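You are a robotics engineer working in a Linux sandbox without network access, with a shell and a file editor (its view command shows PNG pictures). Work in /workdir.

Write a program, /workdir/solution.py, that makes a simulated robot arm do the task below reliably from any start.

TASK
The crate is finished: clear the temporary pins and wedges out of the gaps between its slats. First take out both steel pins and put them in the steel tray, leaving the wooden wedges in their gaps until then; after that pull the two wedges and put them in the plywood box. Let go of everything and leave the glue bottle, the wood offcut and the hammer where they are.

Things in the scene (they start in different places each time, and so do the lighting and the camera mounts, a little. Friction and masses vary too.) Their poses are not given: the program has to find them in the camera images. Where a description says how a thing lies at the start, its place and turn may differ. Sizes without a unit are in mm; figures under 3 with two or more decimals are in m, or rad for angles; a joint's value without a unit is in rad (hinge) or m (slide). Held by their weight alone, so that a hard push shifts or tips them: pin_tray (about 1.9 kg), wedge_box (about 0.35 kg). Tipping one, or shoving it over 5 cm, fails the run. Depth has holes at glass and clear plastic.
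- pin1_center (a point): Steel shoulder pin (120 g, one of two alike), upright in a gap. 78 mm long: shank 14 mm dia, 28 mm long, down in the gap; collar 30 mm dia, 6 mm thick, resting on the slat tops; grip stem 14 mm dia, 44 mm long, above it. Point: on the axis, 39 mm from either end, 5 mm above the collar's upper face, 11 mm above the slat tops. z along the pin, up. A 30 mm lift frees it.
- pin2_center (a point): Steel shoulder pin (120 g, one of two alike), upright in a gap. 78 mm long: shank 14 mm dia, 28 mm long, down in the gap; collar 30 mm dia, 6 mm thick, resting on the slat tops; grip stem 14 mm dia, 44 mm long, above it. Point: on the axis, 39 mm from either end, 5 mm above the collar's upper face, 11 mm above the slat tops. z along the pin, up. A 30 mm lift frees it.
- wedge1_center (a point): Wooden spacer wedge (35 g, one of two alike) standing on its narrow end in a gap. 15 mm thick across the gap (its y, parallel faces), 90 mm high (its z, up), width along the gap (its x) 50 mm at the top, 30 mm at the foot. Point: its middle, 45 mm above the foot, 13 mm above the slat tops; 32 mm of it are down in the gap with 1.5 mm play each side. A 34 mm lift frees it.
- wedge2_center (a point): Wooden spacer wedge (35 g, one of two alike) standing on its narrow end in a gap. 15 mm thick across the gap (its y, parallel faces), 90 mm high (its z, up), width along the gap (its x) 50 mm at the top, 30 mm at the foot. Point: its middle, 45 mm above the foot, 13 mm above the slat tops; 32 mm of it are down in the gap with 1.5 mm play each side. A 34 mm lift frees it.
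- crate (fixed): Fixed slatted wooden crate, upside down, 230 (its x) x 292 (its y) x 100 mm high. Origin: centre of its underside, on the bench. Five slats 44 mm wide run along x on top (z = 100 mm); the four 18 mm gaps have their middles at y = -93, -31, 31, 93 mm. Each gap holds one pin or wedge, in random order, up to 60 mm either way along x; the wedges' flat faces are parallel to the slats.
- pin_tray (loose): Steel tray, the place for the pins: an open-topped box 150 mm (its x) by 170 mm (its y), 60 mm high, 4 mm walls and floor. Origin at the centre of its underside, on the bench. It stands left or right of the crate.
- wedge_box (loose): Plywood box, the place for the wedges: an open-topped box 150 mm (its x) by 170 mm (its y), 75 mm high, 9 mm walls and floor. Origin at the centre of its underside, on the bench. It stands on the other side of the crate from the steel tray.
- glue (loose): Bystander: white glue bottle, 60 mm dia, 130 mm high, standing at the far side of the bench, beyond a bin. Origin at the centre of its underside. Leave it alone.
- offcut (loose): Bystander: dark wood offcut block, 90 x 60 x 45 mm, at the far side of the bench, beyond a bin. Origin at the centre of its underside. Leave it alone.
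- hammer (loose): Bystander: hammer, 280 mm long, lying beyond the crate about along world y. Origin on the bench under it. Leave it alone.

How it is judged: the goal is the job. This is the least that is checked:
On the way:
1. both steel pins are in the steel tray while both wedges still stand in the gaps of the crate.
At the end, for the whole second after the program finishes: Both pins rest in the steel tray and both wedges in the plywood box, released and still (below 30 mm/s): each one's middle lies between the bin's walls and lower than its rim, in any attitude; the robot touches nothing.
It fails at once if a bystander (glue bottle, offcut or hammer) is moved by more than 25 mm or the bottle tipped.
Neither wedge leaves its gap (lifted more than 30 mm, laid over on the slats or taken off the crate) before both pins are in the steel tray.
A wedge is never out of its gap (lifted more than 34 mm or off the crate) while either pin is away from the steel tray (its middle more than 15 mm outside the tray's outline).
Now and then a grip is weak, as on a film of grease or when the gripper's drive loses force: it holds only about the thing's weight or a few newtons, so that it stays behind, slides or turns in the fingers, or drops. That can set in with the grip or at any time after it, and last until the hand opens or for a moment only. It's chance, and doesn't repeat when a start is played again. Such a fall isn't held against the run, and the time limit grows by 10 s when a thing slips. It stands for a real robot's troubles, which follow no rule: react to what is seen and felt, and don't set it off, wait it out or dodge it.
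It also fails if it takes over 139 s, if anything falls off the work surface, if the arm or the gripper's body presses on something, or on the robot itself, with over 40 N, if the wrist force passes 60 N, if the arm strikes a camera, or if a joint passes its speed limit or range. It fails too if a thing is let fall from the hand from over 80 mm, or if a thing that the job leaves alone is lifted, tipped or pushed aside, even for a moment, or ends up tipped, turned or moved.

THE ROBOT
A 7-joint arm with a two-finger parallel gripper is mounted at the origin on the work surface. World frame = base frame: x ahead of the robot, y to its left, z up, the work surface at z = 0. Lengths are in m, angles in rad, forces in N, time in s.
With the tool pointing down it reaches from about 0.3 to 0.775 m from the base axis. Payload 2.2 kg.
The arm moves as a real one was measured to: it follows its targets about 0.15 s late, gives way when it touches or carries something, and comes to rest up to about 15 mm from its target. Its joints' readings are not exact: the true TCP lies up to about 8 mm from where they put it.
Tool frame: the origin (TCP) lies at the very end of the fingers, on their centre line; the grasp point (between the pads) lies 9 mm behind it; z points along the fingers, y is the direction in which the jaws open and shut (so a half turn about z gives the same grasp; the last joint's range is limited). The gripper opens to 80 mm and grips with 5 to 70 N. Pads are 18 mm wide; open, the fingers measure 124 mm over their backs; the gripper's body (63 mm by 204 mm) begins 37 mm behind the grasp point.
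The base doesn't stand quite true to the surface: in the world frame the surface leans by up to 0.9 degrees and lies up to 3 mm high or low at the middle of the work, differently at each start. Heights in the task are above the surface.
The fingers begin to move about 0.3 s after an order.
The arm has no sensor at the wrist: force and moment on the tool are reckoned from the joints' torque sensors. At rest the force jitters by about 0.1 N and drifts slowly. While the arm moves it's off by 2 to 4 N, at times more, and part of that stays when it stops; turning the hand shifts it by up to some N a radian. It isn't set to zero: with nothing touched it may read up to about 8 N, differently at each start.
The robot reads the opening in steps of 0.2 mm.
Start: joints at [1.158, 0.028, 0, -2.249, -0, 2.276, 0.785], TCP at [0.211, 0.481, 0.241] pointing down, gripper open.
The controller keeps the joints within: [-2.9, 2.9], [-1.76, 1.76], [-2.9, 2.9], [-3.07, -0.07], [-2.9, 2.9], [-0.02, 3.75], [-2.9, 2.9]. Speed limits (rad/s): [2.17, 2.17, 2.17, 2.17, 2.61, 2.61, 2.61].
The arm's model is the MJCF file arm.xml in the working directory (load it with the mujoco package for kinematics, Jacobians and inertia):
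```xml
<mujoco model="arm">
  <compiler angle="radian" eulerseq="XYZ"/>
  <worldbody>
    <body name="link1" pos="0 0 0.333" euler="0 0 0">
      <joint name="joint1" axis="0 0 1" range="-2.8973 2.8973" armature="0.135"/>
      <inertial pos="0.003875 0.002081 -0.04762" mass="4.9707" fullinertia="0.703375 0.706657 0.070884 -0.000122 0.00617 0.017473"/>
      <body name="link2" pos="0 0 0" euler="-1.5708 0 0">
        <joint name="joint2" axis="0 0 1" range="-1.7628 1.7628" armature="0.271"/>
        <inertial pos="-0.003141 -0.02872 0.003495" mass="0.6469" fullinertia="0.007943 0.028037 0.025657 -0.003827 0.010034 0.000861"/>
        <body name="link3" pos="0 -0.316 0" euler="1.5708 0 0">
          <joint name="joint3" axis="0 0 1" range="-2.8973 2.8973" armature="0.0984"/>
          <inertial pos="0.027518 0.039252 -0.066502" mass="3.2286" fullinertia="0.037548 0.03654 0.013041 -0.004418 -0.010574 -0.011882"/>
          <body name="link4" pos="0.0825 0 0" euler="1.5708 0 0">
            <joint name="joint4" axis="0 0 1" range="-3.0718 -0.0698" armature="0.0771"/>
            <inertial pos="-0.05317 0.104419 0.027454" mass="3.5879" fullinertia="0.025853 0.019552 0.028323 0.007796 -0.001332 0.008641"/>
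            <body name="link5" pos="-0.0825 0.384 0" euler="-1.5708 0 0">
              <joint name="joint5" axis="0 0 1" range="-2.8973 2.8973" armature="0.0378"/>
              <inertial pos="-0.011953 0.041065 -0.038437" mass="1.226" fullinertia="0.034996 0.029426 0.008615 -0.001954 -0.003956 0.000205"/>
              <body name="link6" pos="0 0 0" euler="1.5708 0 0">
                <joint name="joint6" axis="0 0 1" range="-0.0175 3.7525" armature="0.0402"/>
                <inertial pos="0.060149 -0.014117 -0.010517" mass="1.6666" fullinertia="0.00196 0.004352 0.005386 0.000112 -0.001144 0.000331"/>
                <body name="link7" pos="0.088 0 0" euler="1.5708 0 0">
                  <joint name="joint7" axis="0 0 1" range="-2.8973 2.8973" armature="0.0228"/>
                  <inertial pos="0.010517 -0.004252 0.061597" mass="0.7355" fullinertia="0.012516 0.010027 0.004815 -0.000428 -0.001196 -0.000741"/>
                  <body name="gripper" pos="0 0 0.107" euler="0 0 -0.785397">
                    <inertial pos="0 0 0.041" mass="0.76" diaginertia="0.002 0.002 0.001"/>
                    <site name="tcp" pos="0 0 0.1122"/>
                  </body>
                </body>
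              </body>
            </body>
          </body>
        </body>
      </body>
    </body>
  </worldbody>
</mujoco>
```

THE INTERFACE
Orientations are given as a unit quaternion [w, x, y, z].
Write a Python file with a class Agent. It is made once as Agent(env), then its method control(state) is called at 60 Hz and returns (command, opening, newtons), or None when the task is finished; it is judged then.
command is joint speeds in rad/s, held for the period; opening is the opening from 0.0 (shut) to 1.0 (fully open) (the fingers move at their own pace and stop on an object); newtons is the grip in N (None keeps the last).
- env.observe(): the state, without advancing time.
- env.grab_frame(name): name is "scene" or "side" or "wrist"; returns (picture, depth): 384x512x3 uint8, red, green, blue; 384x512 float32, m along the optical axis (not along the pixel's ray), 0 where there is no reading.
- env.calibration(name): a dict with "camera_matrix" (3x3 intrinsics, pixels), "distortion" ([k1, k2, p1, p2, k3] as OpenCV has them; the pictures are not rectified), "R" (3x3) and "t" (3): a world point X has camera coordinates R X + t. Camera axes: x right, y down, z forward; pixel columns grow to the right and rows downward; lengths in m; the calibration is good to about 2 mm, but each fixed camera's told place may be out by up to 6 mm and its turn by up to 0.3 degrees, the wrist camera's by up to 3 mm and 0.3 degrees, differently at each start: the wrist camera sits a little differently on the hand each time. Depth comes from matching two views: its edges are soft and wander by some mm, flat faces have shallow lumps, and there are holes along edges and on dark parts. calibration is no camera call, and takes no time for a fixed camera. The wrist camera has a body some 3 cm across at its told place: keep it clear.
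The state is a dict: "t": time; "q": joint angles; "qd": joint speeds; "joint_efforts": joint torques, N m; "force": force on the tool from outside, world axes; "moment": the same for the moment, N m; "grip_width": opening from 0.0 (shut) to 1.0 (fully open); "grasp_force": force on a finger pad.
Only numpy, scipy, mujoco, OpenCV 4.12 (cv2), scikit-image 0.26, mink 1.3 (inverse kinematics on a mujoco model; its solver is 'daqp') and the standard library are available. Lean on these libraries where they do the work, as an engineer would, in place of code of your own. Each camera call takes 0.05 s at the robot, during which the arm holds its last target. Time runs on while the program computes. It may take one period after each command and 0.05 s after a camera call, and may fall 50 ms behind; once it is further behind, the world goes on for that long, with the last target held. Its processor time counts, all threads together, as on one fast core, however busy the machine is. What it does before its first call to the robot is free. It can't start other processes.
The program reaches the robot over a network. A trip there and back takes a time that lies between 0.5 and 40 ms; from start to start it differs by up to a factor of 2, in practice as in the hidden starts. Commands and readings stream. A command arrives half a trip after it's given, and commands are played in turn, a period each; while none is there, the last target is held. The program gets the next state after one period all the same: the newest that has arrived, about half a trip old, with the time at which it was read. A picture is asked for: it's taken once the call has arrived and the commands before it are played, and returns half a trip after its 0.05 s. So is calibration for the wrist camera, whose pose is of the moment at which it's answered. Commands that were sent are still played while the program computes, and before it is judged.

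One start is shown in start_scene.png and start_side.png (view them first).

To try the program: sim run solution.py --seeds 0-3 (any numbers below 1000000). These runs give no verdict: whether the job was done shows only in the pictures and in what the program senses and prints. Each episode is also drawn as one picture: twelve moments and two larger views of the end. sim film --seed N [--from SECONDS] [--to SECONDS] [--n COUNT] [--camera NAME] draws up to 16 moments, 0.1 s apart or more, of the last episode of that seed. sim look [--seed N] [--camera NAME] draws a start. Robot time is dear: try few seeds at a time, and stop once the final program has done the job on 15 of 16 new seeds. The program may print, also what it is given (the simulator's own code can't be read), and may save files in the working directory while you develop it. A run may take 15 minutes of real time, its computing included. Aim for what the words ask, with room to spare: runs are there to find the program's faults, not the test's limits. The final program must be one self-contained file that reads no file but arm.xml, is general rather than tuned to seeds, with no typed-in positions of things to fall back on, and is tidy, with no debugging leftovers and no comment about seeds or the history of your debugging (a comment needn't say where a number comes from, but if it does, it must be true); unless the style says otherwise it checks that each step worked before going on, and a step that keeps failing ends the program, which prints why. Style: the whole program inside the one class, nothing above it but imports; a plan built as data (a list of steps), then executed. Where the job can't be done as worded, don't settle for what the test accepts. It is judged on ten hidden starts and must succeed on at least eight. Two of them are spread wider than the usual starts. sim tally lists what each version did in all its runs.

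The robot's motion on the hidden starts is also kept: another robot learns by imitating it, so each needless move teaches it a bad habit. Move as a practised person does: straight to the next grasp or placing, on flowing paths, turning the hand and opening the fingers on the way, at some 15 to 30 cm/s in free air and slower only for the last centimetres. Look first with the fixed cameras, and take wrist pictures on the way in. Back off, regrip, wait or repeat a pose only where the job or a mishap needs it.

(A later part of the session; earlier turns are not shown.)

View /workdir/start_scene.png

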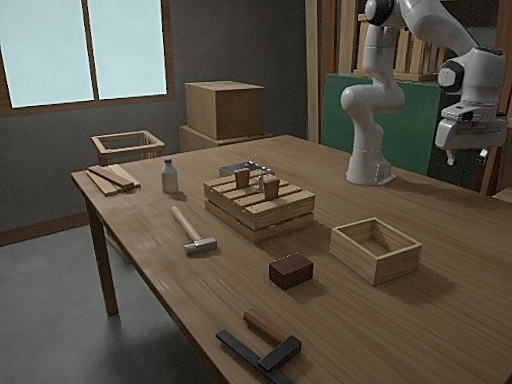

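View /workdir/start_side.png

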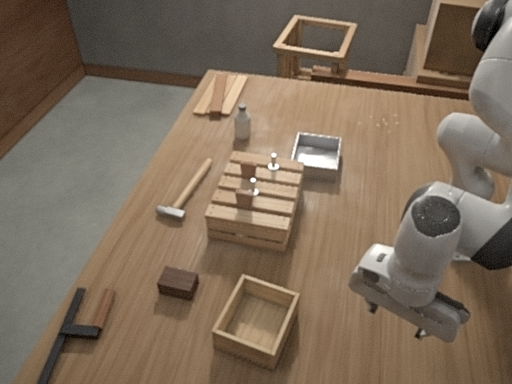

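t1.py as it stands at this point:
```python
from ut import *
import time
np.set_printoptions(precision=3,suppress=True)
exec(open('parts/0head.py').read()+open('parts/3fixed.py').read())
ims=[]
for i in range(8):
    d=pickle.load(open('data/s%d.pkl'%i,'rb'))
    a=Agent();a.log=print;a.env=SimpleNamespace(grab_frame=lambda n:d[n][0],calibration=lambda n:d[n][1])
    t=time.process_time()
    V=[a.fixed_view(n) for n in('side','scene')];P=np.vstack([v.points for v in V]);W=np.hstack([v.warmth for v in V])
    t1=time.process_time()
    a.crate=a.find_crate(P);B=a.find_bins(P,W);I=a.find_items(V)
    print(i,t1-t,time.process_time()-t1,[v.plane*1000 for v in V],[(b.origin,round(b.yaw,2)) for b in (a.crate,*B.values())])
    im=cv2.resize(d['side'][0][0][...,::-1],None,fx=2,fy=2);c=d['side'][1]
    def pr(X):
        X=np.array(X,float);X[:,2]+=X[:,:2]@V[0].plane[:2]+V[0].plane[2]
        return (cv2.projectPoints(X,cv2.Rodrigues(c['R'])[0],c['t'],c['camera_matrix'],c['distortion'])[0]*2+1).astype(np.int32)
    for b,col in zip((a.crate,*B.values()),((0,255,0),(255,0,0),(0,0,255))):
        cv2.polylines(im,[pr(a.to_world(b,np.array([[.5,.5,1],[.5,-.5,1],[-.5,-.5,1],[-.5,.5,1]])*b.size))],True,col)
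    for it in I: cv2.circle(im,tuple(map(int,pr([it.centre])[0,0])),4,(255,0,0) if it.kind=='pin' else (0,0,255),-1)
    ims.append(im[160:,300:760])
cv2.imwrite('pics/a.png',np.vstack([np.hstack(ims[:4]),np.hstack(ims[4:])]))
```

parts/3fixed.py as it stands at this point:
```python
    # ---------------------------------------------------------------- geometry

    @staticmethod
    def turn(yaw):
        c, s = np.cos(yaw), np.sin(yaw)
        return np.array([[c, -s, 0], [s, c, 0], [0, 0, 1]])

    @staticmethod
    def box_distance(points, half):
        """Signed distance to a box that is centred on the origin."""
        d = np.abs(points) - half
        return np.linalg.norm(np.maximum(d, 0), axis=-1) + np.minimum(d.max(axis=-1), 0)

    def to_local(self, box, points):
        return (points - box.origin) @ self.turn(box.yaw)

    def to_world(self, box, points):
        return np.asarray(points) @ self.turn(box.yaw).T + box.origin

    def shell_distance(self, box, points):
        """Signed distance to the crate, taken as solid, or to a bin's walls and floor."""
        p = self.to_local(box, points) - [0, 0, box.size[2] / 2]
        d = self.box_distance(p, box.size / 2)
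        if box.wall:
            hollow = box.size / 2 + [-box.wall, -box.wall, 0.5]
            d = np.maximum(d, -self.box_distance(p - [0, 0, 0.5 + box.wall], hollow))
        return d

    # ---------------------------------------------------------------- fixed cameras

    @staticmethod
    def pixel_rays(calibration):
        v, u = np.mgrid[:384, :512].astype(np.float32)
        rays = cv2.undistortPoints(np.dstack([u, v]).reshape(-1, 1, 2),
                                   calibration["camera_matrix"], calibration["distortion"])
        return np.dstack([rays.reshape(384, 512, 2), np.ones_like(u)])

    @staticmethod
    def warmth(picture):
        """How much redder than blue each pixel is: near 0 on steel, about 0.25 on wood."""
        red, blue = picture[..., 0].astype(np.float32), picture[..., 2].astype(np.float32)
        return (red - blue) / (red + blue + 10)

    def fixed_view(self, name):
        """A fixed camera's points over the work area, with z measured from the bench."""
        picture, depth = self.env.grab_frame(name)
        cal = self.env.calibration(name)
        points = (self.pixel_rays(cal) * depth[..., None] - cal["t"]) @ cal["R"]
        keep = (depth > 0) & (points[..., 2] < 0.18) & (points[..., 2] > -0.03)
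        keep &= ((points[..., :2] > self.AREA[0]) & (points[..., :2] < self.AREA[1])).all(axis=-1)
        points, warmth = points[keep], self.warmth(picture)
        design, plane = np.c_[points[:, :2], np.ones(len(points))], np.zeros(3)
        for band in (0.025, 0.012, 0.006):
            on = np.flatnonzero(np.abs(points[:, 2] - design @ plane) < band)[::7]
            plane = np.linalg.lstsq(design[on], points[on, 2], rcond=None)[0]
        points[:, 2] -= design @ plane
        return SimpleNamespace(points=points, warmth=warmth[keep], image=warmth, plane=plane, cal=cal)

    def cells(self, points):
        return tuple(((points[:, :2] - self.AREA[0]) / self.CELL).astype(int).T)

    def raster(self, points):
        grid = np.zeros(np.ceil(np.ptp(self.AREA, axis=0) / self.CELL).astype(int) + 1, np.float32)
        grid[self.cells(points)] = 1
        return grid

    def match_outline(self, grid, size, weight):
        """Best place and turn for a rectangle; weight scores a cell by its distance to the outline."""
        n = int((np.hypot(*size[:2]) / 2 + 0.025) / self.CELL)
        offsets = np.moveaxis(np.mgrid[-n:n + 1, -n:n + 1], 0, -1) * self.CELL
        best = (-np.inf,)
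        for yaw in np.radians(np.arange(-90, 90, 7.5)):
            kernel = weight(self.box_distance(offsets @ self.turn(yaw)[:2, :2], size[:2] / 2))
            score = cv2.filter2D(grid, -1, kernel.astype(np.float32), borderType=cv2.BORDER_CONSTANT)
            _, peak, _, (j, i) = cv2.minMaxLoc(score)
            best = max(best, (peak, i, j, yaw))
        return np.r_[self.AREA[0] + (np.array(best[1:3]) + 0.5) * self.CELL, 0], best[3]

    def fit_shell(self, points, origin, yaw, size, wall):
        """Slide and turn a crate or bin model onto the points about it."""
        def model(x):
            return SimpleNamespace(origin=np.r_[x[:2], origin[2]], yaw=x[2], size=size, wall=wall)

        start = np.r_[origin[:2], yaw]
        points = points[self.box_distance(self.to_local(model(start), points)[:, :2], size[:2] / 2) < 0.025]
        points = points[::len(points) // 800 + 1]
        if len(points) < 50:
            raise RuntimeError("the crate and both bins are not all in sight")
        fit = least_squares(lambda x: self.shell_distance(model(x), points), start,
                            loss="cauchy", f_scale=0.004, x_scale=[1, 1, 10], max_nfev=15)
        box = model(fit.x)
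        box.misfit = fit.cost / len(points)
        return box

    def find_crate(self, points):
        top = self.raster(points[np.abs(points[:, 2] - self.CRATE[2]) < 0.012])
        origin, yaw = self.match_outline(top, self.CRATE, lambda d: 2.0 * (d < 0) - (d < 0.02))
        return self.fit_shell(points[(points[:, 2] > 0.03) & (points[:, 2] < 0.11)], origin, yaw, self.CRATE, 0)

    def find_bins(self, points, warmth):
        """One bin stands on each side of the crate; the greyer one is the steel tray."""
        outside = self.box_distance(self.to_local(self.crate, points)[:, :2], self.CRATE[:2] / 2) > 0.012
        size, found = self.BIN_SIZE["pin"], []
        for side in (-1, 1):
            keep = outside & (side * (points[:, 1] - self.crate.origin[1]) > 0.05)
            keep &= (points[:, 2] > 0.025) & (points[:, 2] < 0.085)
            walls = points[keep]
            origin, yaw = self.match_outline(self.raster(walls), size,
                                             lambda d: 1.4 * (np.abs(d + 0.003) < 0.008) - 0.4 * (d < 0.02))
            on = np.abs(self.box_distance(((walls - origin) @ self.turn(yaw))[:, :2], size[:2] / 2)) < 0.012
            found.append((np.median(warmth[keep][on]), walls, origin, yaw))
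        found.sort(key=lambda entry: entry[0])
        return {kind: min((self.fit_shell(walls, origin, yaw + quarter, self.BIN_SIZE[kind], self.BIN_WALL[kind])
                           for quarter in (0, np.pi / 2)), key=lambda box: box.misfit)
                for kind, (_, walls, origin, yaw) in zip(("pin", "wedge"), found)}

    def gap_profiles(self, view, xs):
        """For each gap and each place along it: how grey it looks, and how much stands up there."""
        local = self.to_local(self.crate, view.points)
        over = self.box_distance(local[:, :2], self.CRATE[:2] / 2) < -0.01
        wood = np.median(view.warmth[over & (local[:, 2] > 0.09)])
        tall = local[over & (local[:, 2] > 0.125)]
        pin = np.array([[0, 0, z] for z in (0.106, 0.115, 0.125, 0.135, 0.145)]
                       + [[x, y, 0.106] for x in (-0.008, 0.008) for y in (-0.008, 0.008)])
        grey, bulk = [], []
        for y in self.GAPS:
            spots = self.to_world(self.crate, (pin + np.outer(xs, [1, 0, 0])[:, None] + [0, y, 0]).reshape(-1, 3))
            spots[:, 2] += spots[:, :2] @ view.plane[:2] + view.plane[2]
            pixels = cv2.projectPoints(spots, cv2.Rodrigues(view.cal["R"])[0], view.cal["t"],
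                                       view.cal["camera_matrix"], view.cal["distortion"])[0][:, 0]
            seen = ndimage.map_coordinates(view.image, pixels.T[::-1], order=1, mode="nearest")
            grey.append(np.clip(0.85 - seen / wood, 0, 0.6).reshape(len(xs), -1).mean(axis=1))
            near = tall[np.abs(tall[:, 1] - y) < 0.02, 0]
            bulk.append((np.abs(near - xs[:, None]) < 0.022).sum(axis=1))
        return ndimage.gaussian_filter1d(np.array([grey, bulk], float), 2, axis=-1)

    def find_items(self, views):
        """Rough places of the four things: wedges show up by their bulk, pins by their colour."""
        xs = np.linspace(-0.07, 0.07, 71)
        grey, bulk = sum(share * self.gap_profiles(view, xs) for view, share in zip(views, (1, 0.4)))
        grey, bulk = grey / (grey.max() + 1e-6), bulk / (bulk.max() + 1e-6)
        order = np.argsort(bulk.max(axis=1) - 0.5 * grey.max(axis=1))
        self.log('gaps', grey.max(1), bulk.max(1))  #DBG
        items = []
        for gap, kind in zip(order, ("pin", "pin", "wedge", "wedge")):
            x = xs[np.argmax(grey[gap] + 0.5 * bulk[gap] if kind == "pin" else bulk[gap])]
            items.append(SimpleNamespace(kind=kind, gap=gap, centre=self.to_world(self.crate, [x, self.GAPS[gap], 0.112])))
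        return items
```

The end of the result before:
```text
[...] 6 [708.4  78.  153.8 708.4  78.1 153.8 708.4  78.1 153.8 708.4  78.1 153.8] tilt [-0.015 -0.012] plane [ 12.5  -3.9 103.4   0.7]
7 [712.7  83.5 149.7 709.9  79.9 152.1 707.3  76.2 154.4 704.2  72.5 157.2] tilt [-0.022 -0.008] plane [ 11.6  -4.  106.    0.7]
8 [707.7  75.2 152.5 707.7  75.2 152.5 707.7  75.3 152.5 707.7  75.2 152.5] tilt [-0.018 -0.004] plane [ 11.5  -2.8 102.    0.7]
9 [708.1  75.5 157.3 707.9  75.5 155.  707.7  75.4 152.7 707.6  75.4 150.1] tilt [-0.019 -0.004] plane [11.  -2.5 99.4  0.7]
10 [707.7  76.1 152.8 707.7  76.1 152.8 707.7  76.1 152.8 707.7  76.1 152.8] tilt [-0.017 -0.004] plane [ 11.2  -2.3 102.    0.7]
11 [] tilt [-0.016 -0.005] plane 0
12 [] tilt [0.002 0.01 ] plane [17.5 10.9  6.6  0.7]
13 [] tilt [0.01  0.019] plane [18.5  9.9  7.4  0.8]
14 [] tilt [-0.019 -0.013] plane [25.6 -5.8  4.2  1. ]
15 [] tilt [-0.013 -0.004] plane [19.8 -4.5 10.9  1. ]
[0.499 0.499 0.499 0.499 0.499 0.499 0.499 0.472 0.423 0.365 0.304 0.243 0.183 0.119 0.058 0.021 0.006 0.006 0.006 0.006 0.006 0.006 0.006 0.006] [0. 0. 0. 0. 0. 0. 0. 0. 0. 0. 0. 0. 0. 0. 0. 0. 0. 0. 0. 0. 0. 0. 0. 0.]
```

```bash
cd /workdir; cat > parts/0head.py <<'E'
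from collections import deque
from itertools import product
from types import SimpleNamespace

import cv2
import mink
import mujoco
import numpy as np
from scipy import ndimage
from scipy.optimize import least_squares
from scipy.spatial import cKDTree
from scipy.spatial.transform import Rotation


class Agent:
    """Clears a crate: both pins into the steel tray, then both wedges into the plywood box.

    The fixed cameras give the layout, from which the plan is built; wrist pictures taken on the
    way in refine each grasp and placing. A step is a generator that yields once per control
    period and raises Mishap when its check fails.

    Heights are measured from the bench. A hand pose is [x, y, z, yaw, tilt about x, tilt about y].
    The hand's path is a sum of smooth strokes that overlap in time, which rounds its corners and
    lets corrections blend in without a stop.
    """

    DT = 1 / 60
    LAG = 0.17                  # from a command to the reading that shows it
    PICTURE_AGE = 0.06          # from the exposure to the first reading after it
    SPEED = 0.28
    RAMP = 0.45                 # time to get up to speed, or to stop
    JOINT_SPEED = 1.5
    GRIP_FORCE = 30.0
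    FULL_OPENING = 0.080
    PAD_SETBACK = 0.009
    TRIES = 5                   # for each pin or wedge

    CRATE = np.array([0.230, 0.292, 0.100])
    GAPS = (-0.093, -0.031, 0.031, 0.093)
    BIN_SIZE = {"pin": np.array([0.150, 0.170, 0.060]), "wedge": np.array([0.150, 0.170, 0.075])}
    BIN_WALL = {"pin": 0.004, "wedge": 0.009}
    HALF_LENGTH = {"pin": 0.039, "wedge": 0.045}
    MIDDLE_IN_GAP = {"pin": 0.111, "wedge": 0.113}
    TOP_FACE = {"pin": np.array([0.014, 0.014]), "wedge": np.array([0.050, 0.015])}

    GRASP_HEIGHT = 0.124        # keeps the gripper's body 12 mm over the standing wedges
    CLEAR_HEIGHT = 0.168        # a rising hand may start sideways here
    TRAVEL_HEIGHT = 0.225
    CARRY_HEIGHT = 0.245
    SEARCH_HEIGHT = 0.270

    AREA = np.array([[0.12, -0.72], [0.92, 0.72]])      # the part of the bench that is mapped
    CELL = 0.005
    FINE_CELL = 0.0025

    class Mishap(Exception):
        """A step did not work."""

    def __init__(self, env):
        self.env = env
        cv2.setNumThreads(1)
        self.model = mujoco.MjModel.from_xml_path("arm.xml")
        self.model.jnt_range[3, 1] = -0.5               # the elbow never quite straightens
        self.data = mujoco.MjData(self.model)
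        self.ik = mink.Configuration(self.model)
        self.tool_task = mink.FrameTask("tcp", "site", 1.0, 0.15, lm_damping=0.01)
        self.elbow_task = mink.PostureTask(self.model, cost=[0, 0, 0.02, 0, 0, 0, 0], gain=0.05)
        speeds = {f"joint{i}": 1.2 * self.JOINT_SPEED for i in range(1, 8)}
        self.limits = [mink.ConfigurationLimit(self.model, min_distance_from_limits=0.08),
                       mink.VelocityLimit(self.model, speeds)]
        self.outlines = {kind: self.outline(kind) for kind in self.BIN_SIZE}

        self.state = env.observe()
        self.ik.update(self.state["q"])
        self.elbow_task.set_target(self.state["q"])
        self.bench = np.zeros(3)                        # world z of the bench = bench . (x, y, 1)
        self.anchor = self.measured_pose()
        self.strokes, self.clock, self.pace = [], 0.0, 1.0
        self.history, self.trim, self.trimming = deque(maxlen=24), np.zeros(6), True
        self.force_zero = self.state["force"].copy()
        self.opening = self.FULL_OPENING
        self.held = None
        self.job = self.do_job()

    def control(self, state):
        self.state = state
        try:
            next(self.job)
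        except StopIteration:
            return None
        except self.Mishap as mishap:
            print(f"Giving up: {mishap}.")
            return None
        return self.servo(), self.opening / self.FULL_OPENING, self.GRIP_FORCE

E
cat > parts/1plan.py <<'E'
    # ---------------------------------------------------------------- the plan

    def do_job(self):
        self.survey()
        yield from self.execute(self.build_plan())
        print("Done: both pins are in the steel tray and both wedges in the plywood box.")

    def build_plan(self):
        """A list of (step, item): pins before wedges, each pair in the order with the shorter path."""
        plan, start = [], self.anchor[:3]
        for kind in ("pin", "wedge"):
            end = self.bins[kind].origin
            pair = sorted((item for item in self.items if item.kind == kind),
                          key=lambda item: np.linalg.norm(item.centre - start) - np.linalg.norm(item.centre - end))
            plan += [(step, item) for item in pair
                     for step in (self.reach, self.grip, self.carry, self.set_down, self.leave)]
            start = end
        return plan

    def execute(self, plan):
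        """Run the steps in turn. After a mishap, find the item and take up its steps again."""
        index = 0
        while index < len(plan):
            step, item = plan[index]
            try:
                yield from step(item)
                index += 1
            except self.Mishap as mishap:
                item.failures += 1
                print(f"{step.__name__} ({item.kind}) at {self.state['t']:.1f} s: {mishap}")
                if item.failures >= self.TRIES:
                    raise self.Mishap(f"{self.TRIES} tries at one {item.kind} failed, the last because {mishap}")
                if not self.held:
                    yield from self.recover(item)
                own = [i for i, (_, other) in enumerate(plan) if other is item]
                resume = self.carry if self.held else self.reach
                index = own[-1] + 1 if item.place == "bin" else next(i for i in own if plan[i][0] == resume)
        yield from self.settle()

    def survey(self):
        """Find the bench, the crate, the bins, the pins and wedges, and whatever else stands about."""
        views = [self.fixed_view(name) for name in ("side", "scene")]
        points = np.vstack([view.points for view in views])
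        self.bench = np.mean([view.plane for view in views], axis=0)
        self.anchor = self.measured_pose()
        self.crate = self.find_crate(points)
        self.bins = self.find_bins(points, np.hstack([view.warmth for view in views]))
        self.contents = {kind: np.empty((0, 3)) for kind in self.bins}
        self.items = self.find_items(views)
        self.bystanders = self.find_bystanders(points)
        self.calibrate_wrist()

    # ---------------------------------------------------------------- the steps

    def reach(self, item):
        """Swing over the item and come down round it, correcting from two wrist pictures."""
        grasp, self.opening = self.choose_grasp(item)
        yield from self.travel(grasp, self.TRAVEL_HEIGHT)
        yield from self.move_until(lambda: self.time_left() < 0.25)
        if not self.sight(item):
            yield from self.settle()
            if not self.sight(item):
                item.place = "lost"
                raise self.Mishap("it is not where it was expected")
        grasp, self.opening = self.choose_grasp(item)
        self.aim(self.at_height(grasp, self.goal()[2]), 0.15, ramp=0.25)
        yield from self.move_until(lambda: self.time_left() < 0.45 and self.width() > self.opening - 0.012)

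        self.aim(grasp, 0.15)
        yield from self.move_until(lambda: self.measured_pose()[2] < grasp[2] + 0.072)
        before = item.centre
        self.sight(item)
        if np.linalg.norm(item.centre - before) > 0.014:
            self.brake(0.2)
            raise self.Mishap("the hand was not lined up with it")
        grasp[:3] += item.centre - before
        self.aim(grasp, 0.1, ramp=0.25)
        yield from self.move_until(lambda: self.time_left() < 0.08, force_limit=14)

    def grip(self, item):
        """Close the fingers, and check by width and force that they have the item."""
        opened, self.opening = self.opening, 0.0
        deadline = self.clock + 0.8 + opened / 0.09
        widths = deque(maxlen=4)
        while self.clock < deadline:
            widths.append(self.width())
            self.trimming = self.state["grasp_force"] < 1
            if self.state["grasp_force"] > 0.6 * self.GRIP_FORCE and np.ptp(widths) < 0.0005:
                break
            yield
        missed = self.width() < 0.009
        if missed or self.state["grasp_force"] < 0.3 * self.GRIP_FORCE:
            yield from self.open_to(opened)
            raise self.Mishap("the fingers closed on nothing" if missed else "the grip is weak")
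        pose = self.measured_pose()
        self.held = SimpleNamespace(item=item, width=self.width(), taken_at=pose[:3],
                                    points=(self.item_points(item) - pose[:3]) @ self.rotation(pose))

    def carry(self, item):
        """Draw the item straight up, swing it over its bin, and look at both on the way in."""
        box = self.bins[item.kind]
        self.held.spot = self.choose_spot(item)
        yield from self.travel(self.held.spot, self.CARRY_HEIGHT)
        yield from self.move_until(lambda: self.time_left() < 0.3)
        view = self.wrist_view(box.origin)
        self.refit(box, view)
        self.contents[item.kind] = self.inside(box, view.points[~view.by_hand])
        self.inspect_load(view)
        self.held.spot = self.choose_spot(item)
        self.aim(self.at_height(self.held.spot, self.goal()[2]), 0.15, ramp=0.3)
        yield from self.move_until(lambda: self.time_left() < 0.5)

    def set_down(self, item):
        """Lower the item until it meets the bin's floor, and let go."""
        spot = self.held.spot
        self.aim(self.at_height(spot, spot[2] + 0.015), 0.24)
        try:
            yield from self.move_until(lambda: self.time_left() < 0.3, force_limit=10)
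            self.aim(spot, 0.06, ramp=0.25)
            yield from self.move_until(lambda: self.time_left() <= 0, force_limit=8)
        except self.Mishap:
            if not self.held or self.measured_pose()[2] > spot[2] + 0.035:
                raise
        self.trimming = False
        held, self.held = self.held, None
        yield from self.open_to(held.width + 0.016)
        pose = self.measured_pose()
        item.centre, item.place = pose[:3] + self.rotation(pose) @ held.points.mean(axis=0), "lost"

    def leave(self, item):
        """Rise, and check on the way that the item has stayed in the bin."""
        box = self.bins[item.kind]
        self.aim(self.at_height(self.goal(), self.TRAVEL_HEIGHT), 0.24)
        yield from self.move_until(lambda: self.reference()[2] > self.CLEAR_HEIGHT)
        points = self.inside(box, self.wrist_view().points)
        own = points[np.linalg.norm(points[:, :2] - item.centre[:2], axis=1) < 0.03]
        if len(own) < 60 or np.median(own[:, 2]) > box.wall + 2 * self.HALF_LENGTH[item.kind] + 0.015:
            raise self.Mishap("it is not seen where it was put")
        item.place, self.contents[item.kind] = "bin", points

    def recover(self, item):
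        """Get ready for another try: a lost item is looked for from above, nearest places first."""
        self.opening = max(self.opening, 0.04)
        if item.place != "lost":
            return
        last = item.centre[:2]
        ring = [last + 0.16 * self.turn(angle)[:2, 0] for angle in np.radians(np.arange(0, 360, 60))]
        for spot in (last, self.bins[item.kind].origin[:2], self.crate.origin[:2], *ring):
            radius = np.linalg.norm(spot)
            spot = spot * np.clip(radius, 0.36, 0.73) / radius
            yield from self.travel(np.r_[spot, 0, self.nearest_yaw(self.crate.yaw, spot), 0, 0], self.SEARCH_HEIGHT)
            yield from self.settle()
            if self.find_lost(item, self.wrist_view(spot)):
                return
        raise self.Mishap(f"a lost {item.kind} is nowhere to be seen")

    # ---------------------------------------------------------------- grasps and placings

    @staticmethod
    def wrist_allows(yaw, place):
        return -1.8 < yaw - np.arctan2(place[1], place[0]) < 2.0

    def nearest_yaw(self, yaw, place):
        """Of the half turns that give the same grasp, the one that takes the least turning."""
        allowed = [a for a in yaw + np.pi * np.arange(-2, 3) if self.wrist_allows(a, place)]
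        return min(allowed, key=lambda a: abs(a - self.goal()[3]) + abs(a - np.arctan2(place[1], place[0])))

    @staticmethod
    def hand_points(opening):
        """The undersides of the fingers, the gripper's body and the wrist camera, in the tool frame."""
        fingers = [(x, side * (opening / 2 + y), z) for x in (-0.009, 0, 0.009) for side in (-1, 1)
                   for y, z in ((0, 0), (0.006, 0), (0.012, 0), (0.017, -0.015), (0.024, -0.025))]
        body = product(np.linspace(-0.034, 0.034, 9), np.linspace(-0.105, 0.105, 26), [-0.042])
        camera = product(np.linspace(0.04, 0.1, 6), np.linspace(-0.05, 0.05, 9), [-0.068])
        return np.array([*fingers, *body, *camera])

    def height_map(self, without, margin):
        """Heights of all that is known to stand on the bench, each thing widened by the margin."""
        grid = np.zeros(self.grid_shape(self.FINE_CELL), np.float32)
        corners = np.array([[1, 1, 0], [1, -1, 0], [-1, -1, 0], [-1, 1, 0]])
        for box in (*self.bins.values(), self.crate):
            for inset, height in ((0, box.size[2]), (box.wall, box.wall or box.size[2])):
                rows, columns = self.cells(self.to_world(box, corners * (box.size / 2 - inset)), self.FINE_CELL)
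                cv2.fillConvexPoly(grid, np.c_[columns, rows].astype(np.int32), float(height))
        standing = [self.item_points(item) for item in self.items if item.place == "gap" and item is not without]
        points = np.vstack([self.bystanders, *self.contents.values(), *standing])
        np.maximum.at(grid, self.cells(points, self.FINE_CELL), points[:, 2].astype(np.float32))
        size = 2 * round(margin / self.FINE_CELL) + 1
        return cv2.dilate(grid, cv2.getStructuringElement(cv2.MORPH_ELLIPSE, (size, size)))

    def overlap(self, grid, points):
        """How far a set of points has to rise to be clear of the height map."""
        return (grid[self.cells(points, self.FINE_CELL)] - points[..., 2]).max(axis=-1)

    def choose_grasp(self, item):
        """The hand pose and the opening with which to take the item."""
        if item.place == "gap":
            yaw = self.nearest_yaw(self.crate.yaw, item.centre)
            return np.r_[item.centre[:2], self.GRASP_HEIGHT, yaw, 0, 0], 0.04
        tight, roomy = self.height_map(item, 0.0025), self.height_map(item, 0.01)
        options, current = [], self.goal()
        for jaw, pad_places, opening, penalty in self.pinches(item):
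            hand = self.hand_points(opening)
            down = jaw * jaw[2] - [0, 0, 1]
            down /= np.linalg.norm(down)
            for y_axis, pitch in product((jaw, -jaw), (0, -0.35, 0.35, -0.65, 0.65)):
                z_axis = np.cos(pitch) * down + np.sin(pitch) * np.cross(jaw, down)
                frame = np.c_[np.cross(y_axis, z_axis), y_axis, z_axis]
                angles = self.angles(frame)
                if not self.wrist_allows(angles[0], item.centre):
                    continue
                for pad in pad_places:
                    tcp = item.centre + item.frame @ pad + self.PAD_SETBACK * z_axis
                    points = hand @ frame.T + tcp
                    rise = max(self.overlap(tight, points) + 0.003, 0)
                    if rise < 0.009:
                        cramped = self.overlap(roomy, points) > rise
                        cost = (penalty + 0.8 * cramped + 50 * rise + 10 * np.linalg.norm(pad)
                                + np.linalg.norm(angles[1:]) + 0.2 * np.linalg.norm(angles - current[3:]))
                        options.append((cost, np.r_[tcp + [0, 0, rise], angles], opening))
        if not options:
            item.place = "lost"
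            raise self.Mishap("there is no room for the hand where it lies")
        return min(options, key=lambda option: option[0])[1:]

    def pinches(self, item):
        """Ways to pinch a fallen item: jaw direction, pad places in the item's frame, opening, penalty."""
        if item.kind == "pin":
            axis = item.frame[:, 2]
            level = self.turn(np.arctan2(axis[1], axis[0]))[:, 1]
            pads = [(0, 0, z) for z in (0.013, 0.022, 0.031, -0.027)]
            ways = [(np.cos(a) * level + np.sin(a) * np.cross(axis, level), pads, opening, penalty)
                    for a in np.radians(np.arange(-90, 90, 18)) for opening, penalty in ((0.04, 0), (0.026, 0.3))]
            if abs(axis[2]) < 0.4:      # pinched askew, a lying thing turns into line as the jaws shut
                ways += [(self.turn(a) @ level, pads[1:2], 0.05, 1.5 * abs(a)) for a in (-0.8, -0.4, 0.4, 0.8)]
        else:
            across, through = item.frame[:, 0], item.frame[:, 1]
            pads = [(0, 0, z) for z in (0.004, 0.02, -0.015, 0.032, -0.03)]
            ways = [(through, pads + [(-0.016, 0, 0.034), (0.016, 0, 0.034)], 0.04, 0),
                    (across, pads, 0.07, 0.3), (across, pads[::2], 0.054, 0.6)]
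            if abs(through[2]) > 0.9:
                ways += [(self.turn(a) @ across, pads[:1], 0.08, 0.3 + 1.5 * abs(a)) for a in (-0.7, -0.35, 0.35, 0.7)]
        return [way for way in ways if abs(way[0][2]) < 0.72]

    def choose_spot(self, item):
        """The hand pose that rests the held item on the bin's floor, well clear of everything else."""
        box, contents = self.bins[item.kind], self.contents[item.kind]
        halves = self.to_world(box, [[0, -0.03, 0], [0, 0.03, 0]])
        shunned = contents.mean(axis=0) if len(contents) > 30 else self.crate.origin
        wanted = max(halves, key=lambda half: np.linalg.norm(half - shunned))
        steps = np.linspace(-0.04, 0.04, 9)
        places = self.to_world(box, list(product(steps[1:-1], steps, [0])))
        grid, hand = self.height_map(item, 0.01), self.hand_points(self.held.width + 0.016)
        options = []
        for yaw in box.yaw + np.pi / 4 * np.arange(-7, 8):
            if not self.wrist_allows(yaw, box.origin):
                continue
            frame = self.rotation(np.r_[0, 0, 0, yaw, 0, 0])
            load = self.held.points @ frame.T
            heights = np.maximum(self.overlap(grid, places[:, None] + load),
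                                 self.overlap(grid, places[:, None] + hand @ frame.T) + 0.002)
            costs = 3 * heights + np.linalg.norm(places - wanted, axis=1) + 0.02 * abs(yaw - self.goal()[3])
            best = np.argmin(costs)
            options.append((costs[best], np.r_[places[best, :2], heights[best], yaw, 0, 0]))
        return min(options, key=lambda option: option[0])[1]

E
cat > parts/2motion.py <<'E'
    # ---------------------------------------------------------------- motion

    def travel(self, pose, height):
        """Rise, and once clear start across to the given height over the pose."""
        if self.goal()[2] < height - 0.03:
            self.aim(self.at_height(self.goal(), height), 0.22)
        yield from self.move_until(lambda: self.reference()[2] > self.CLEAR_HEIGHT)
        self.trimming = True
        self.aim(self.at_height(pose, height), self.SPEED)

    def aim(self, pose, speed, ramp=RAMP):
        """Start the stroke that makes the path end at the pose."""
        delta = pose - self.goal()
        span = max(np.linalg.norm(delta[:3]) / speed, np.linalg.norm(delta[3:]) / 1.2, 0.1)
        self.strokes.append(SimpleNamespace(start=self.clock, span=span, ramp=ramp, delta=delta))

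    def brake(self, ramp):
        """Replace all strokes by the tail of one that has the present speed."""
        here = self.reference()
        velocity = (here - self.reference(-self.DT)) / self.DT
        self.strokes = [SimpleNamespace(start=self.clock - ramp, span=ramp, ramp=ramp, delta=velocity * ramp)]
        self.anchor = here - velocity * ramp / 2

    def reference(self, ahead=0.0):
        """The pose on the path now. Each stroke's speed rises and falls along half a cosine."""
        def covered(t, ramp):
            return t - ramp / 2 if t > ramp else (t - ramp / np.pi * np.sin(np.pi * t / ramp)) / 2 * (t > 0)

        pose = self.anchor.copy()
        for stroke in self.strokes:
            t = self.clock + ahead - stroke.start
            pose += stroke.delta * (covered(t, stroke.ramp) - covered(t - stroke.span, stroke.ramp)) / stroke.span
        return pose

    def goal(self):
        return self.anchor + sum(stroke.delta for stroke in self.strokes)

    def time_left(self):
        return max((s.start + s.span + s.ramp - self.clock for s in self.strokes), default=0.0)

    def move_until(self, arrived, force_limit=25):
        """Let the strokes run, watching for a lost load and for contact."""
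        while not arrived():
            if self.held and self.width() < 0.007:
                item, here = self.held.item, self.measured_pose()[:3]
                if item.place != "gap" or np.linalg.norm((here - self.held.taken_at)[:2]) > 0.02:
                    item.place, item.centre = "lost", here
                self.held = None
                self.brake(0.3)
                raise self.Mishap("it slipped out of the fingers")
            push = self.state["force"] - self.force_zero
            if np.linalg.norm(push) > force_limit and push @ (self.goal() - self.measured_pose())[:3] < 0:
                self.anchor, self.strokes = self.reference(), []
                self.aim(np.r_[self.measured_pose()[:3], self.anchor[3:]], 0.4, ramp=0.05)
                yield from self.settle()
                raise self.Mishap("the hand met something")
            yield

    def settle(self):
        end = self.clock + self.time_left() + self.LAG
        while self.clock < end:
            yield

    def open_to(self, opening):
        self.opening, deadline = min(opening, self.FULL_OPENING), self.clock + 2
        while self.width() < self.opening - 0.008:
            if self.clock > deadline:
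                raise self.Mishap("the fingers do not open")
            yield

    def servo(self):
        """Advance along the path by one period and return the joint speeds that follow it."""
        self.clock += self.pace * self.DT
        self.anchor = self.anchor + sum(s.delta for s in self.strokes if s.start + s.span + s.ramp < self.clock)
        self.strokes = [s for s in self.strokes if s.start + s.span + s.ramp >= self.clock]
        self.force_zero += np.clip(self.state["force"] - self.force_zero, -2, 2) * self.DT
        reference = self.reference()
        self.update_trim(reference)
        pose = reference + self.trim
        position = pose[:3] + [0, 0, self.bench_level(pose)]
        self.tool_task.set_target(
            mink.SE3.from_rotation_and_translation(mink.SO3.from_matrix(self.rotation(pose)), position))
        speeds = mink.solve_ik(self.ik, [self.tool_task, self.elbow_task], self.DT, "daqp",
                               damping=1e-4, limits=self.limits)
        self.ik.integrate_inplace(speeds, self.DT)
        self.pace = np.clip(self.pace + (0.03 if np.abs(speeds).max() < self.JOINT_SPEED else -0.08), 0.3, 1)
        return speeds

    def update_trim(self, reference):
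        """Integrate away the error that joint friction leaves, along the axes that are nearly still."""
        self.history.append(np.r_[self.state["t"], reference])
        times, *path = np.array(self.history).T
        due = np.array([np.interp(self.state["t"] - self.LAG, times, values) for values in path])
        moved = np.ptp(path, axis=1)
        moved[:2] = np.hypot(*moved[:2])
        still = 1 / (1 + (moved / np.repeat([0.015, 0.06], 3)) ** 2)
        if self.trimming:
            bound = np.repeat([0.015, 0.05], 3)
            rate = 3 * still * (due - self.measured_pose()) - 2 * (1 - still) * self.trim
            self.trim = np.clip(self.trim + rate * self.DT, -bound, bound)

    def width(self):
        return self.state["grip_width"] * self.FULL_OPENING

    def tool_frame(self, q):
        self.data.qpos[:] = q
        mujoco.mj_kinematics(self.model, self.data)
        position = self.data.site_xpos[0]
        return position - [0, 0, self.bench_level(position)], self.data.site_xmat[0].reshape(3, 3).copy()

    def measured_pose(self):
        position, frame = self.tool_frame(self.state["q"])
        return np.r_[position, self.angles(frame)]

E
python - <<'E'
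s=open('parts/3fixed.py').read()
s=s.replace('''    @staticmethod
    def box_distance''','''    def rotation(self, pose):
        """The tool's axes for a hand pose."""
        return Rotation.from_rotvec([pose[4], pose[5], 0]).as_matrix() @ self.turn(pose[3]) * [1, -1, -1]

    @staticmethod
    def angles(frame):
        """Yaw and tilts for the tool's axes."""
        x, y, z = frame[:, 2]
        tilt = np.array([y, -x, 0]) / np.sinc(np.arctan2(np.hypot(x, y), -z) / np.pi)
        ahead = Rotation.from_rotvec(-tilt).apply(frame[:, 0])
        return np.array([np.arctan2(ahead[1], ahead[0]), tilt[0], tilt[1]])

    @staticmethod
    def at_height(pose, height):
        return np.r_[pose[:2], height, pose[3:]]

    def bench_level(self, place):
        return self.bench @ [place[0], place[1], 1]

    def grid_shape(self, cell):
        return np.ceil((self.AREA[1] - self.AREA[0]) / cell).astype(int)

    def cells(self, points, cell=CELL):
        return tuple(np.clip(((points[..., k] - self.AREA[0, k]) / cell).astype(int), 0, n - 1)
                     for k, n in enumerate(self.grid_shape(cell)))

    def raster(self, points):
        grid = np.zeros(self.grid_shape(self.CELL), np.float32)
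        grid[self.cells(points)] = 1
        return grid

    @staticmethod
    def box_distance''')
a=s.index('    def cells(self, points):');b=s.index('    def match_outline');s=s[:a]+s[b:]
s=s.replace('''    def shell_distance''','''    def plan_distance(self, box, points):
        """Signed distance to the outline of the crate or a bin, seen from above."""
        return self.box_distance(self.to_local(box, points)[:, :2], box.size[:2] / 2)

    def shell_distance''')
s=s.replace('''    # ---------------------------------------------------------------- fixed cameras
''','''    def item_distance(self, kind, local):
        """Signed distance to a pin or wedge, for points in its own frame."""
        x, y, z = local.T
        if kind == "pin":
            radius = np.hypot(x, y)
            return np.minimum(self.box_distance(np.stack([radius, z], axis=1), [0.007, 0.039]),
                              self.box_distance(np.stack([radius, z + 0.008], axis=1), [0.015, 0.003]))
        untapered = np.maximum(np.abs(x) - np.clip(z, -0.045, 0.045) / 9, 0)
        return self.box_distance(np.stack([untapered, y, z], axis=1), [0.02, 0.0075, 0.045])

    def outline(self, kind):
        """Points spread over a pin or wedge, in its own frame."""
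        levels = np.linspace(-1, 1, 7) * self.HALF_LENGTH[kind]
        if kind == "pin":
            rings = [(0.007, z) for z in levels] + [(0.015, -0.008)]
            return np.array([(r * np.cos(a), r * np.sin(a), z) for r, z in rings for a in np.arange(8) * np.pi / 4])
        return np.array([(share * (0.02 + z / 9), y, z)
                         for share, y, z in product(np.linspace(-1, 1, 7), (-0.0075, 0.0075), levels)])

    def item_points(self, item):
        return self.outlines[item.kind] @ item.frame.T + item.centre

    # ---------------------------------------------------------------- fixed cameras
''')
a=s.index('    def fit_shell');b=s.index('    def find_crate')
s=s[:a]+'''    def fit_shell(self, points, origin, yaw, size, wall):
        """Slide and turn a crate or bin model onto the points near its outline, no more than they ask."""
        def model(x):
            return SimpleNamespace(origin=origin + [x[0], x[1], 0], yaw=yaw + 10 * x[2], size=size, wall=wall)

        points = points[np.abs(self.plan_distance(model(np.zeros(3)), points)) < 0.025]
        points = points[::len(points) // 600 + 1]
        fit = least_squares(lambda x: np.r_[self.shell_distance(model(x), points), 2 * x], np.zeros(3),
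                            loss="cauchy", f_scale=0.004, x_scale=0.01, ftol=1e-3, max_nfev=15)
        box = model(fit.x)
        box.misfit = fit.cost / len(points) if len(points) > 50 else np.inf
        return box

'''+s[b:]
s=s.replace('''        return self.fit_shell(points[(points[:, 2] > 0.03) & (points[:, 2] < 0.11)], origin, yaw, self.CRATE, 0)
''','''        crate = self.fit_shell(points[(points[:, 2] > 0.03) & (points[:, 2] < 0.11)], origin, yaw, self.CRATE, 0)
        if np.isinf(crate.misfit):
            raise self.Mishap("the crate is not in sight")
        return crate
''')
s=s.replace("self.box_distance(self.to_local(self.crate, points)[:, :2], self.CRATE[:2] / 2) > 0.012","self.plan_distance(self.crate, points) > 0.012")
s=s.replace("self.box_distance(local[:, :2], self.CRATE[:2] / 2) < -0.01","self.plan_distance(self.crate, view.points) < -0.01")
s=s.replace('''            found.append((np.median''','''            if on.sum() < 50:
                raise self.Mishap("a bin is not in sight")
            found.append((np.median''')
s=s.replace("        self.log('gaps', grey.max(1), bulk.max(1))  #DBG\n","")
a=s.index('            items.append(')
s=s[:a]+'''            centre = self.to_world(self.crate, [x, self.GAPS[gap], self.MIDDLE_IN_GAP[kind]])
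            items.append(SimpleNamespace(kind=kind, gap=gap, place="gap", failures=0,
                                         centre=centre, frame=self.turn(self.crate.yaw)))
        return items

    def find_bystanders(self, points):
        """Points on all else that stands on the bench, spread sideways to cover the unseen backs."""
        points = points[points[:, 2] > 0.014]
        for box in (self.crate, *self.bins.values()):
            points = points[self.plan_distance(box, points) > 0.02]
        points = points[cKDTree(points).query(points, k=[12])[0][:, 0] < 0.011]
        points = points[np.unique(np.round(points / 0.006), axis=0, return_index=True)[1]]
        return np.vstack([points + [x, y, 0] for x, y in product((-0.008, 0.008), repeat=2)])

'''
open('parts/3fixed.py','w').write(s)
E
cat > parts/4wrist.py <<'E'
    # ---------------------------------------------------------------- wrist camera

    def calibrate_wrist(self):
        """Fix the camera in the tool frame, correcting its told place by where it sees the fingertips."""
        cal = self.env.calibration("wrist")
        position, frame = self.tool_frame(self.env.observe()["q"])
        position[2] += self.bench_level(position)
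        self.eye = (-cal["t"] @ cal["R"] - position) @ frame
        self.wrist_rays = self.pixel_rays(cal)[::2, ::2] @ cal["R"] @ frame
        points = self.wrist_points()
        tips = points[(points[:, 2] > -0.016) & (points[:, 2] < -0.003)]
        left, right = tips[tips[:, 1] < 0], tips[tips[:, 1] > 0]
        if min(len(left), len(right)) > 30:
            front = np.percentile(left[:, 0], 70) - 0.009
            middle = (np.percentile(left[:, 1], 95) + np.percentile(right[:, 1], 5)) / 2
            self.eye -= np.clip([front, middle, 0], -0.003, 0.003)

    def wrist_points(self):
        """A wrist picture as points in the tool frame, without the smear along depth edges."""
        depth = self.env.grab_frame("wrist")[1]
        kernel = np.ones((3, 3), np.uint8)
        spread = cv2.dilate(depth, kernel) - cv2.erode(np.where(depth > 0, depth, np.float32(9)), kernel)
        keep = ((depth > 0) & (spread < 0.028 * depth))[::2, ::2]
        return self.wrist_rays[keep] * depth[::2, ::2][keep][:, None] + self.eye

    def wrist_view(self, level_at=None):
        """Points beyond the fingertips. Given a place, the flat surfaces about it reset the height."""
        before = self.env.observe()
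        local = self.wrist_points()
        after = self.env.observe()
        local = local[local[:, 2] > 0.008]
        share = 1 - self.PICTURE_AGE / max(after["t"] - before["t"], 0.04)
        position, frame = self.tool_frame(before["q"] + share * (after["q"] - before["q"]))
        points = local @ frame.T + position
        if level_at is not None:
            error = self.level_error(points[::5], level_at)
            points[:, 2] -= error
            self.bench[2] += error
            self.anchor[2] -= error
            for entry in self.history:
                entry[3] -= error
        by_hand = (np.abs(local[:, 0]) < 0.07) & (np.abs(local[:, 1]) < 0.03) & (local[:, 2] < 0.095)
        return SimpleNamespace(points=points, local=local, by_hand=by_hand, eye=position + frame @ self.eye)

    def level_error(self, points, place):
        """How much too high the slat tops, bin floors and bench near a place appear."""
        points = points[np.linalg.norm(points[:, :2] - place[:2], axis=1) < 0.07]
        errors = points[:, 2].copy()
        for box in (self.crate, *self.bins.values()):
            errors[self.plan_distance(box, points) < 0] -= box.wall or box.size[2]
        errors = errors[np.abs(errors) < 0.02]
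        if len(errors) < 80:
            return 0.0
        return np.median(errors[np.abs(errors - np.percentile(errors, 50, method="nearest")) < 0.003])

    def refit(self, box, view):
        """Move the crate or a bin to where the wrist camera sees it."""
        z = view.points[:, 2]
        fit = self.fit_shell(view.points[(z > 0.035) & (z < box.size[2] + 0.005)],
                             box.origin, box.yaw, box.size, box.wall)
        if np.isfinite(fit.misfit):
            box.origin, box.yaw = fit.origin, fit.yaw

    def inside(self, box, points):
        """The points that belong to things in a bin."""
        points = points[(points[:, 2] > box.wall + 0.009) & (points[:, 2] < 0.14)]
        return points[self.plan_distance(box, points) < -box.wall - 0.009]

    def inspect_load(self, view):
        """If the held item hangs lower than it was taken, it has slid or turned: go by what is seen."""
        seen = view.local[view.by_hand]
        if len(seen) > 80:
            lowest = np.percentile(seen[:, 2], 99)
            if lowest > self.held.points[:, 2].max() + 0.005:
                seen = seen[seen[:, 2] <= lowest]
                self.held.points = np.vstack([self.held.points, seen[::len(seen) // 150 + 1]])

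    def sight(self, item):
        """Take a wrist picture and update the item's pose. False if the item is not seen."""
        view = self.wrist_view(item.centre)
        if item.place == "gap":
            return self.find_standing(item, view)
        near = view.points[np.linalg.norm(view.points - item.centre, axis=1) < 0.07]
        blobs = self.blobs(self.unexplained(near, [other for other in self.items if other.place == "gap"]))
        fit = blobs and self.fit_item(item.kind, max(blobs, key=len), view.eye, [(item.centre, item.frame)])
        if not fit or fit.on.mean() < 0.7:
            return False
        item.centre, item.frame = fit.centre, fit.frame
        return True

    def find_standing(self, item, view):
        """Locate an item that stands in its gap by its top face."""
        middle = self.MIDDLE_IN_GAP[item.kind]
        top = middle + self.HALF_LENGTH[item.kind]
        local = self.to_local(self.crate, view.points[np.abs(view.points[:, 2] - top) < 0.009])
        local = local[(np.abs(local[:, 1] - self.GAPS[item.gap]) < 0.031) & (np.abs(local[:, 0]) < 0.115)]
        if len(local) < 30:
            return False
        low, high = np.percentile(local[:, :2], [2, 98], axis=0)
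        if (np.abs(high - low - self.TOP_FACE[item.kind]) > 0.008).any():
            return False
        item.centre = self.to_world(self.crate, np.r_[(low + high) / 2, middle])
        return True

    def find_lost(self, item, view):
        """Look for a lost item: back in its gap, lying about, or fallen into its own bin."""
        for box in (self.crate, *self.bins.values()):
            self.refit(box, view)
        if self.find_standing(item, view):
            item.place, item.frame = "gap", self.turn(self.crate.yaw)
            return True
        box = self.bins[item.kind]
        standing = [other for other in self.items if other.place == "gap" and self.find_standing(other, view)]
        blobs = self.blobs(self.unexplained(view.points, standing))
        in_bin = 0
        for blob in sorted(blobs, key=lambda blob: np.linalg.norm(blob.mean(axis=0)[:2] - item.centre[:2]))[:6]:
            fit = self.fit_item(item.kind, blob, view.eye, self.pose_guesses(item.kind, blob))
            if self.plan_distance(box, fit.centre[None])[0] < -box.wall and fit.centre[2] < box.size[2] - 0.005:
                in_bin += 1 if fit.on.mean() > 0.75 else 2
            elif fit.on.mean() > 0.75 and fit.span > 0.025:
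                item.place, item.centre, item.frame = "fallen", fit.centre, fit.frame
                return True
        if in_bin > sum(other.kind == item.kind and other.place == "bin" for other in self.items):
            item.place, self.contents[item.kind] = "bin", self.inside(box, view.points)
        return item.place == "bin"

    def unexplained(self, points, standing):
        """The points that are not on the bench, the crate, a bin, a bystander or a standing item."""
        points = points[points[:, 2] > 0.007]
        for box in (self.crate, *self.bins.values()):
            points = points[self.shell_distance(box, points) > 0.006]
        for item in standing:
            points = points[self.item_distance(item.kind, (points - item.centre) @ item.frame) > 0.008]
        taken = cv2.dilate(self.raster(self.bystanders), np.ones((3, 3), np.uint8))
        return points[taken[self.cells(points)] == 0]

    def blobs(self, points):
        """Groups of points that hang together, seen from above."""
        labels = ndimage.label(self.raster(points), np.ones((3, 3)))[0][self.cells(points)]
        return [points[labels == label] for label in np.flatnonzero(np.bincount(labels) >= 60)]

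    def pose_guesses(self, kind, blob):
        """Starting poses for a fit: along the blob or upright, either end first, on either face."""
        middle = blob.mean(axis=0)
        long, wide, thin = np.linalg.svd(blob - middle, full_matrices=False)[2]
        level = np.r_[np.linalg.svd((blob - middle)[:, :2], full_matrices=False)[2][0], 0]
        upright = np.r_[middle[:2], blob[:, 2].max() - self.HALF_LENGTH[kind]]
        shapes = [(middle - [0, 0, 0.006], wide, long), (upright, level, np.array([0, 0, 1]))]
        if kind == "wedge":
            shapes.append((middle - [0, 0, 0.018], thin, long))
        return [(centre, np.c_[x, np.cross(end * z, x), end * z]) for centre, x, z in shapes for end in (1, -1)]

    def fit_item(self, kind, blob, eye, guesses):
        """The pose that puts the blob on the item's surface and leaves the space before it empty."""
        points = blob[::len(blob) // 150 + 1]
        toward = eye - points.mean(axis=0)
        probes = np.vstack([points, points + 0.005 * toward / np.linalg.norm(toward)])

        def moved(x, centre, frame):
            return centre + x[:3], Rotation.from_rotvec(30 * x[3:]).as_matrix() @ frame

        def residuals(x, *guess):
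            centre, frame = moved(x, *guess)
            surface, before = self.item_distance(kind, (probes - centre) @ frame).reshape(2, -1)
            return np.concatenate([surface, np.minimum(before, 0), 0.1 * x])

        fits = [(least_squares(residuals, np.zeros(6), args=guess, loss="soft_l1", f_scale=0.0015,
                               x_scale=0.005, ftol=1e-3, max_nfev=25), guess) for guess in guesses]
        fit, guess = min(fits, key=lambda entry: entry[0].cost)
        centre, frame = moved(fit.x, *guess)
        return SimpleNamespace(centre=centre, frame=frame, on=np.abs(fit.fun[:len(points)]) < 0.0035,
                               span=np.linalg.norm(np.ptp(points, axis=0)))
E
cat parts/[0-4]*.py > solution.py; rm -r parts
python - <<'E'
s=open('solution.py').read()
# the reading after the picture must be taken before any computing
s=s.replace('''        points = self.wrist_points()
        tips''','''        points = self.wrist_points(self.env.grab_frame("wrist")[1])
        tips''').replace('''    def wrist_points(self):''','''    def wrist_points(self, depth):''').replace('''        depth = self.env.grab_frame("wrist")[1]
        kernel''','''        kernel''').replace('''        local = self.wrist_points()
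        after = self.env.observe()
''','''        depth = self.env.grab_frame("wrist")[1]
        after = self.env.observe()
        local = self.wrist_points(depth)
''')
open('solution.py','w').write(s)
E
cat > dbg_tail.py <<'E'

import pickle, time, traceback
np.set_printoptions(precision=1,suppress=True,linewidth=200)
Base=Agent
class Env:
    def __init__(s,e): s.e=e; s.pics=[]; s.cal={}
    def observe(s): return s.e.observe()
    def calibration(s,n): s.cal[n]=s.e.calibration(n); return s.cal[n]
    def grab_frame(s,n):
        a=s.e.observe();f=s.e.grab_frame(n);s.pics.append((n,f,a,s.e.observe()));return f
class Agent(Base):
    def __init__(s,env): s.L=[]; s.views=[]; super().__init__(Env(env))
    def p(s,*a): print('%.2f'%s.state['t'],*a)
    def survey(s):
        super().survey(); s.key='%d_%d'%tuple(np.round(s.crate.origin[:2]*100))
        s.p('key',s.key,[(b.origin[:2]*1e3,round(float(b.yaw),2)) for b in (s.crate,*s.bins.values())],'eye',s.eye*1e3,'call',round(s.env.pics[-1][3]['t']-s.env.pics[-1][2]['t'],3))
    def wrist_view(s,l=None):
        v=super().wrist_view(l); s.views.append((s.state['t'],v.points.astype(np.float32),v.eye)); return v
    def sight(s,it):
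        c=it.centre;b=s.bench[2];r=super().sight(it); s.line=getattr(s,'line','')+' see%d %s lvl %.1f'%(r,(it.centre-c)*1e3,(s.bench[2]-b)*1e3); return r
    def grip(s,it):
        yield from super().grip(it)
        s.p(it.kind,it.place,s.line,'| err',(s.measured_pose()-s.goal())*1e3,'w %.1f f %.0f'%(s.width()*1e3,s.state['grasp_force']),'F',s.state['force']-s.force_zero); s.line=''
    def inspect_load(s,v):
        x=v.local[v.by_hand]
        s.l2='hang %.1f seen %.1f n %d'%(s.held.points[:,2].max()*1e3,np.percentile(x[:,2],99)*1e3 if len(x) else 0,len(x)); super().inspect_load(v)
    def set_down(s,it):
        sp=s.held.spot
        yield from super().set_down(it)
        s.p('   put',s.l2,'spot',s.to_local(s.bins[it.kind],sp[:3])*1e3,'yaw %.2f'%sp[3],'err',(s.measured_pose()-sp)*1e3)
    def find_lost(s,it,v):
        r=super().find_lost(it,v); s.p('find_lost',r,it.place,it.centre*1e3,it.frame[:,2]*10,it.frame[:,1]*10); return r
    def fit_item(s,k,b,e,g):
        f=super().fit_item(k,b,e,g); s.p('     fit',len(b),b.mean(0)*1e3,'on %.2f span %.0f'%(f.on.mean(),f.span*1e3),f.centre*1e3,f.frame[:,2]*10); return f
    def choose_grasp(s,it):
        r=super().choose_grasp(it)
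        if it.place!='gap' and r: s.p('     grasp',r[0]*1e3,r[1])
        return r
    def control(s,st):
        t=time.process_time()
        try: r=super().control(st)
        except Exception: print(traceback.format_exc()); r=None
        s.L.append((st,s.reference(),s.measured_pose(),s.trim.copy(),s.opening,time.process_time()-t,s.force_zero.copy()))
        if r is None: pickle.dump(dict(L=s.L,pics=s.env.pics,cal=s.env.cal,views=s.views,crate=s.crate,bins=s.bins,items=s.items,by=s.bystanders),open('data/r_%s.pkl'%s.key,'wb'))
        return r
E
cat solution.py dbg_tail.py > dbg.py; sim run dbg.py --seeds 4
```

```text
seed 4: ran (33.49 s, 0.44 s of it while the program computed)
  peaks (forces smoothed over 0.04 s; joint_speed as a share of its limit): {'wrist_N': 6.37, 'joint_speed': 0.58}
  printed:
    0.00 key 46_10 [(array([460.1,  97.7]), -0.22), (array([ 517.2, -243.6]), -0.13), (array([446.4, 459.8]), -0.0)] eye [ 77.3 -23.6 -92.2] call 0.05
    4.22 pin gap  see1 [3.2 2.1 0. ] lvl 4.1 see1 [ 1.6 -3.   0. ] lvl 1.1 | err [ 1.6  0.5 -1.7 -6.5  0.3  0.4] w 13.1 f 30 F [ 1.3 -0.1 -1. ]
    8.10    put hang 50.3 seen 40.8 n 735 spot [  0.  -30.   54.3] yaw -0.13 err [ 1.1 -0.4  1.1 -1.8 -3.3 -8.6]
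    11.88 pin gap  see1 [ 3.1 -4.4  0. ] lvl -1.4 see1 [-0.1  3.5  0. ] lvl 2.3 | err [ 1.5  0.2 -1.5 -4.6 -1.  -1.8] w 13.1 f 30 F [ 0.5  0.1 -0.1]
    15.14    put hang 50.5 seen 41.7 n 758 spot [-0.  30.  54.5] yaw 0.65 err [  2.6  -1.1   1.2   2.4  -3.4 -10.6]
    18.88 wedge gap  see1 [ 2.6 -4.8  0. ] lvl -2.3 see1 [0.5 3.7 0. ] lvl 2.4 | err [ 1.5  0.1 -1.2 -0.1 -1.  -4.1] w 14.9 f 30 F [-0.6  0.4  0.2]
    23.17    put hang 54.9 seen 48.5 n 424 spot [-0.  30.  63.9] yaw -0.01 err [ 1.6  1.5  2.6 -2.3  5.7 -6.8]
    26.95 wedge gap  see1 [7.1 4.  0. ] lvl 0.6 see1 [-0.9 -3.2  0. ] lvl 1.4 | err [ 2.4  0.8 -1.6  3.2  1.9 -0.8] w 14.9 f 30 F [-0.6  0.7 -0.5]
    30.74    put hang 54.4 seen 49.3 n 429 spot [ -0.  -30.   63.4] yaw -0.80 err [ 0.5  0.2  2.2 -2.2  4.9 -6.3]
    Done: both pins are in the steel tray and both wedges in the plywood box.
seed 4 drawn, picture: /workdir/pics/film_11_4.png
1 run
```

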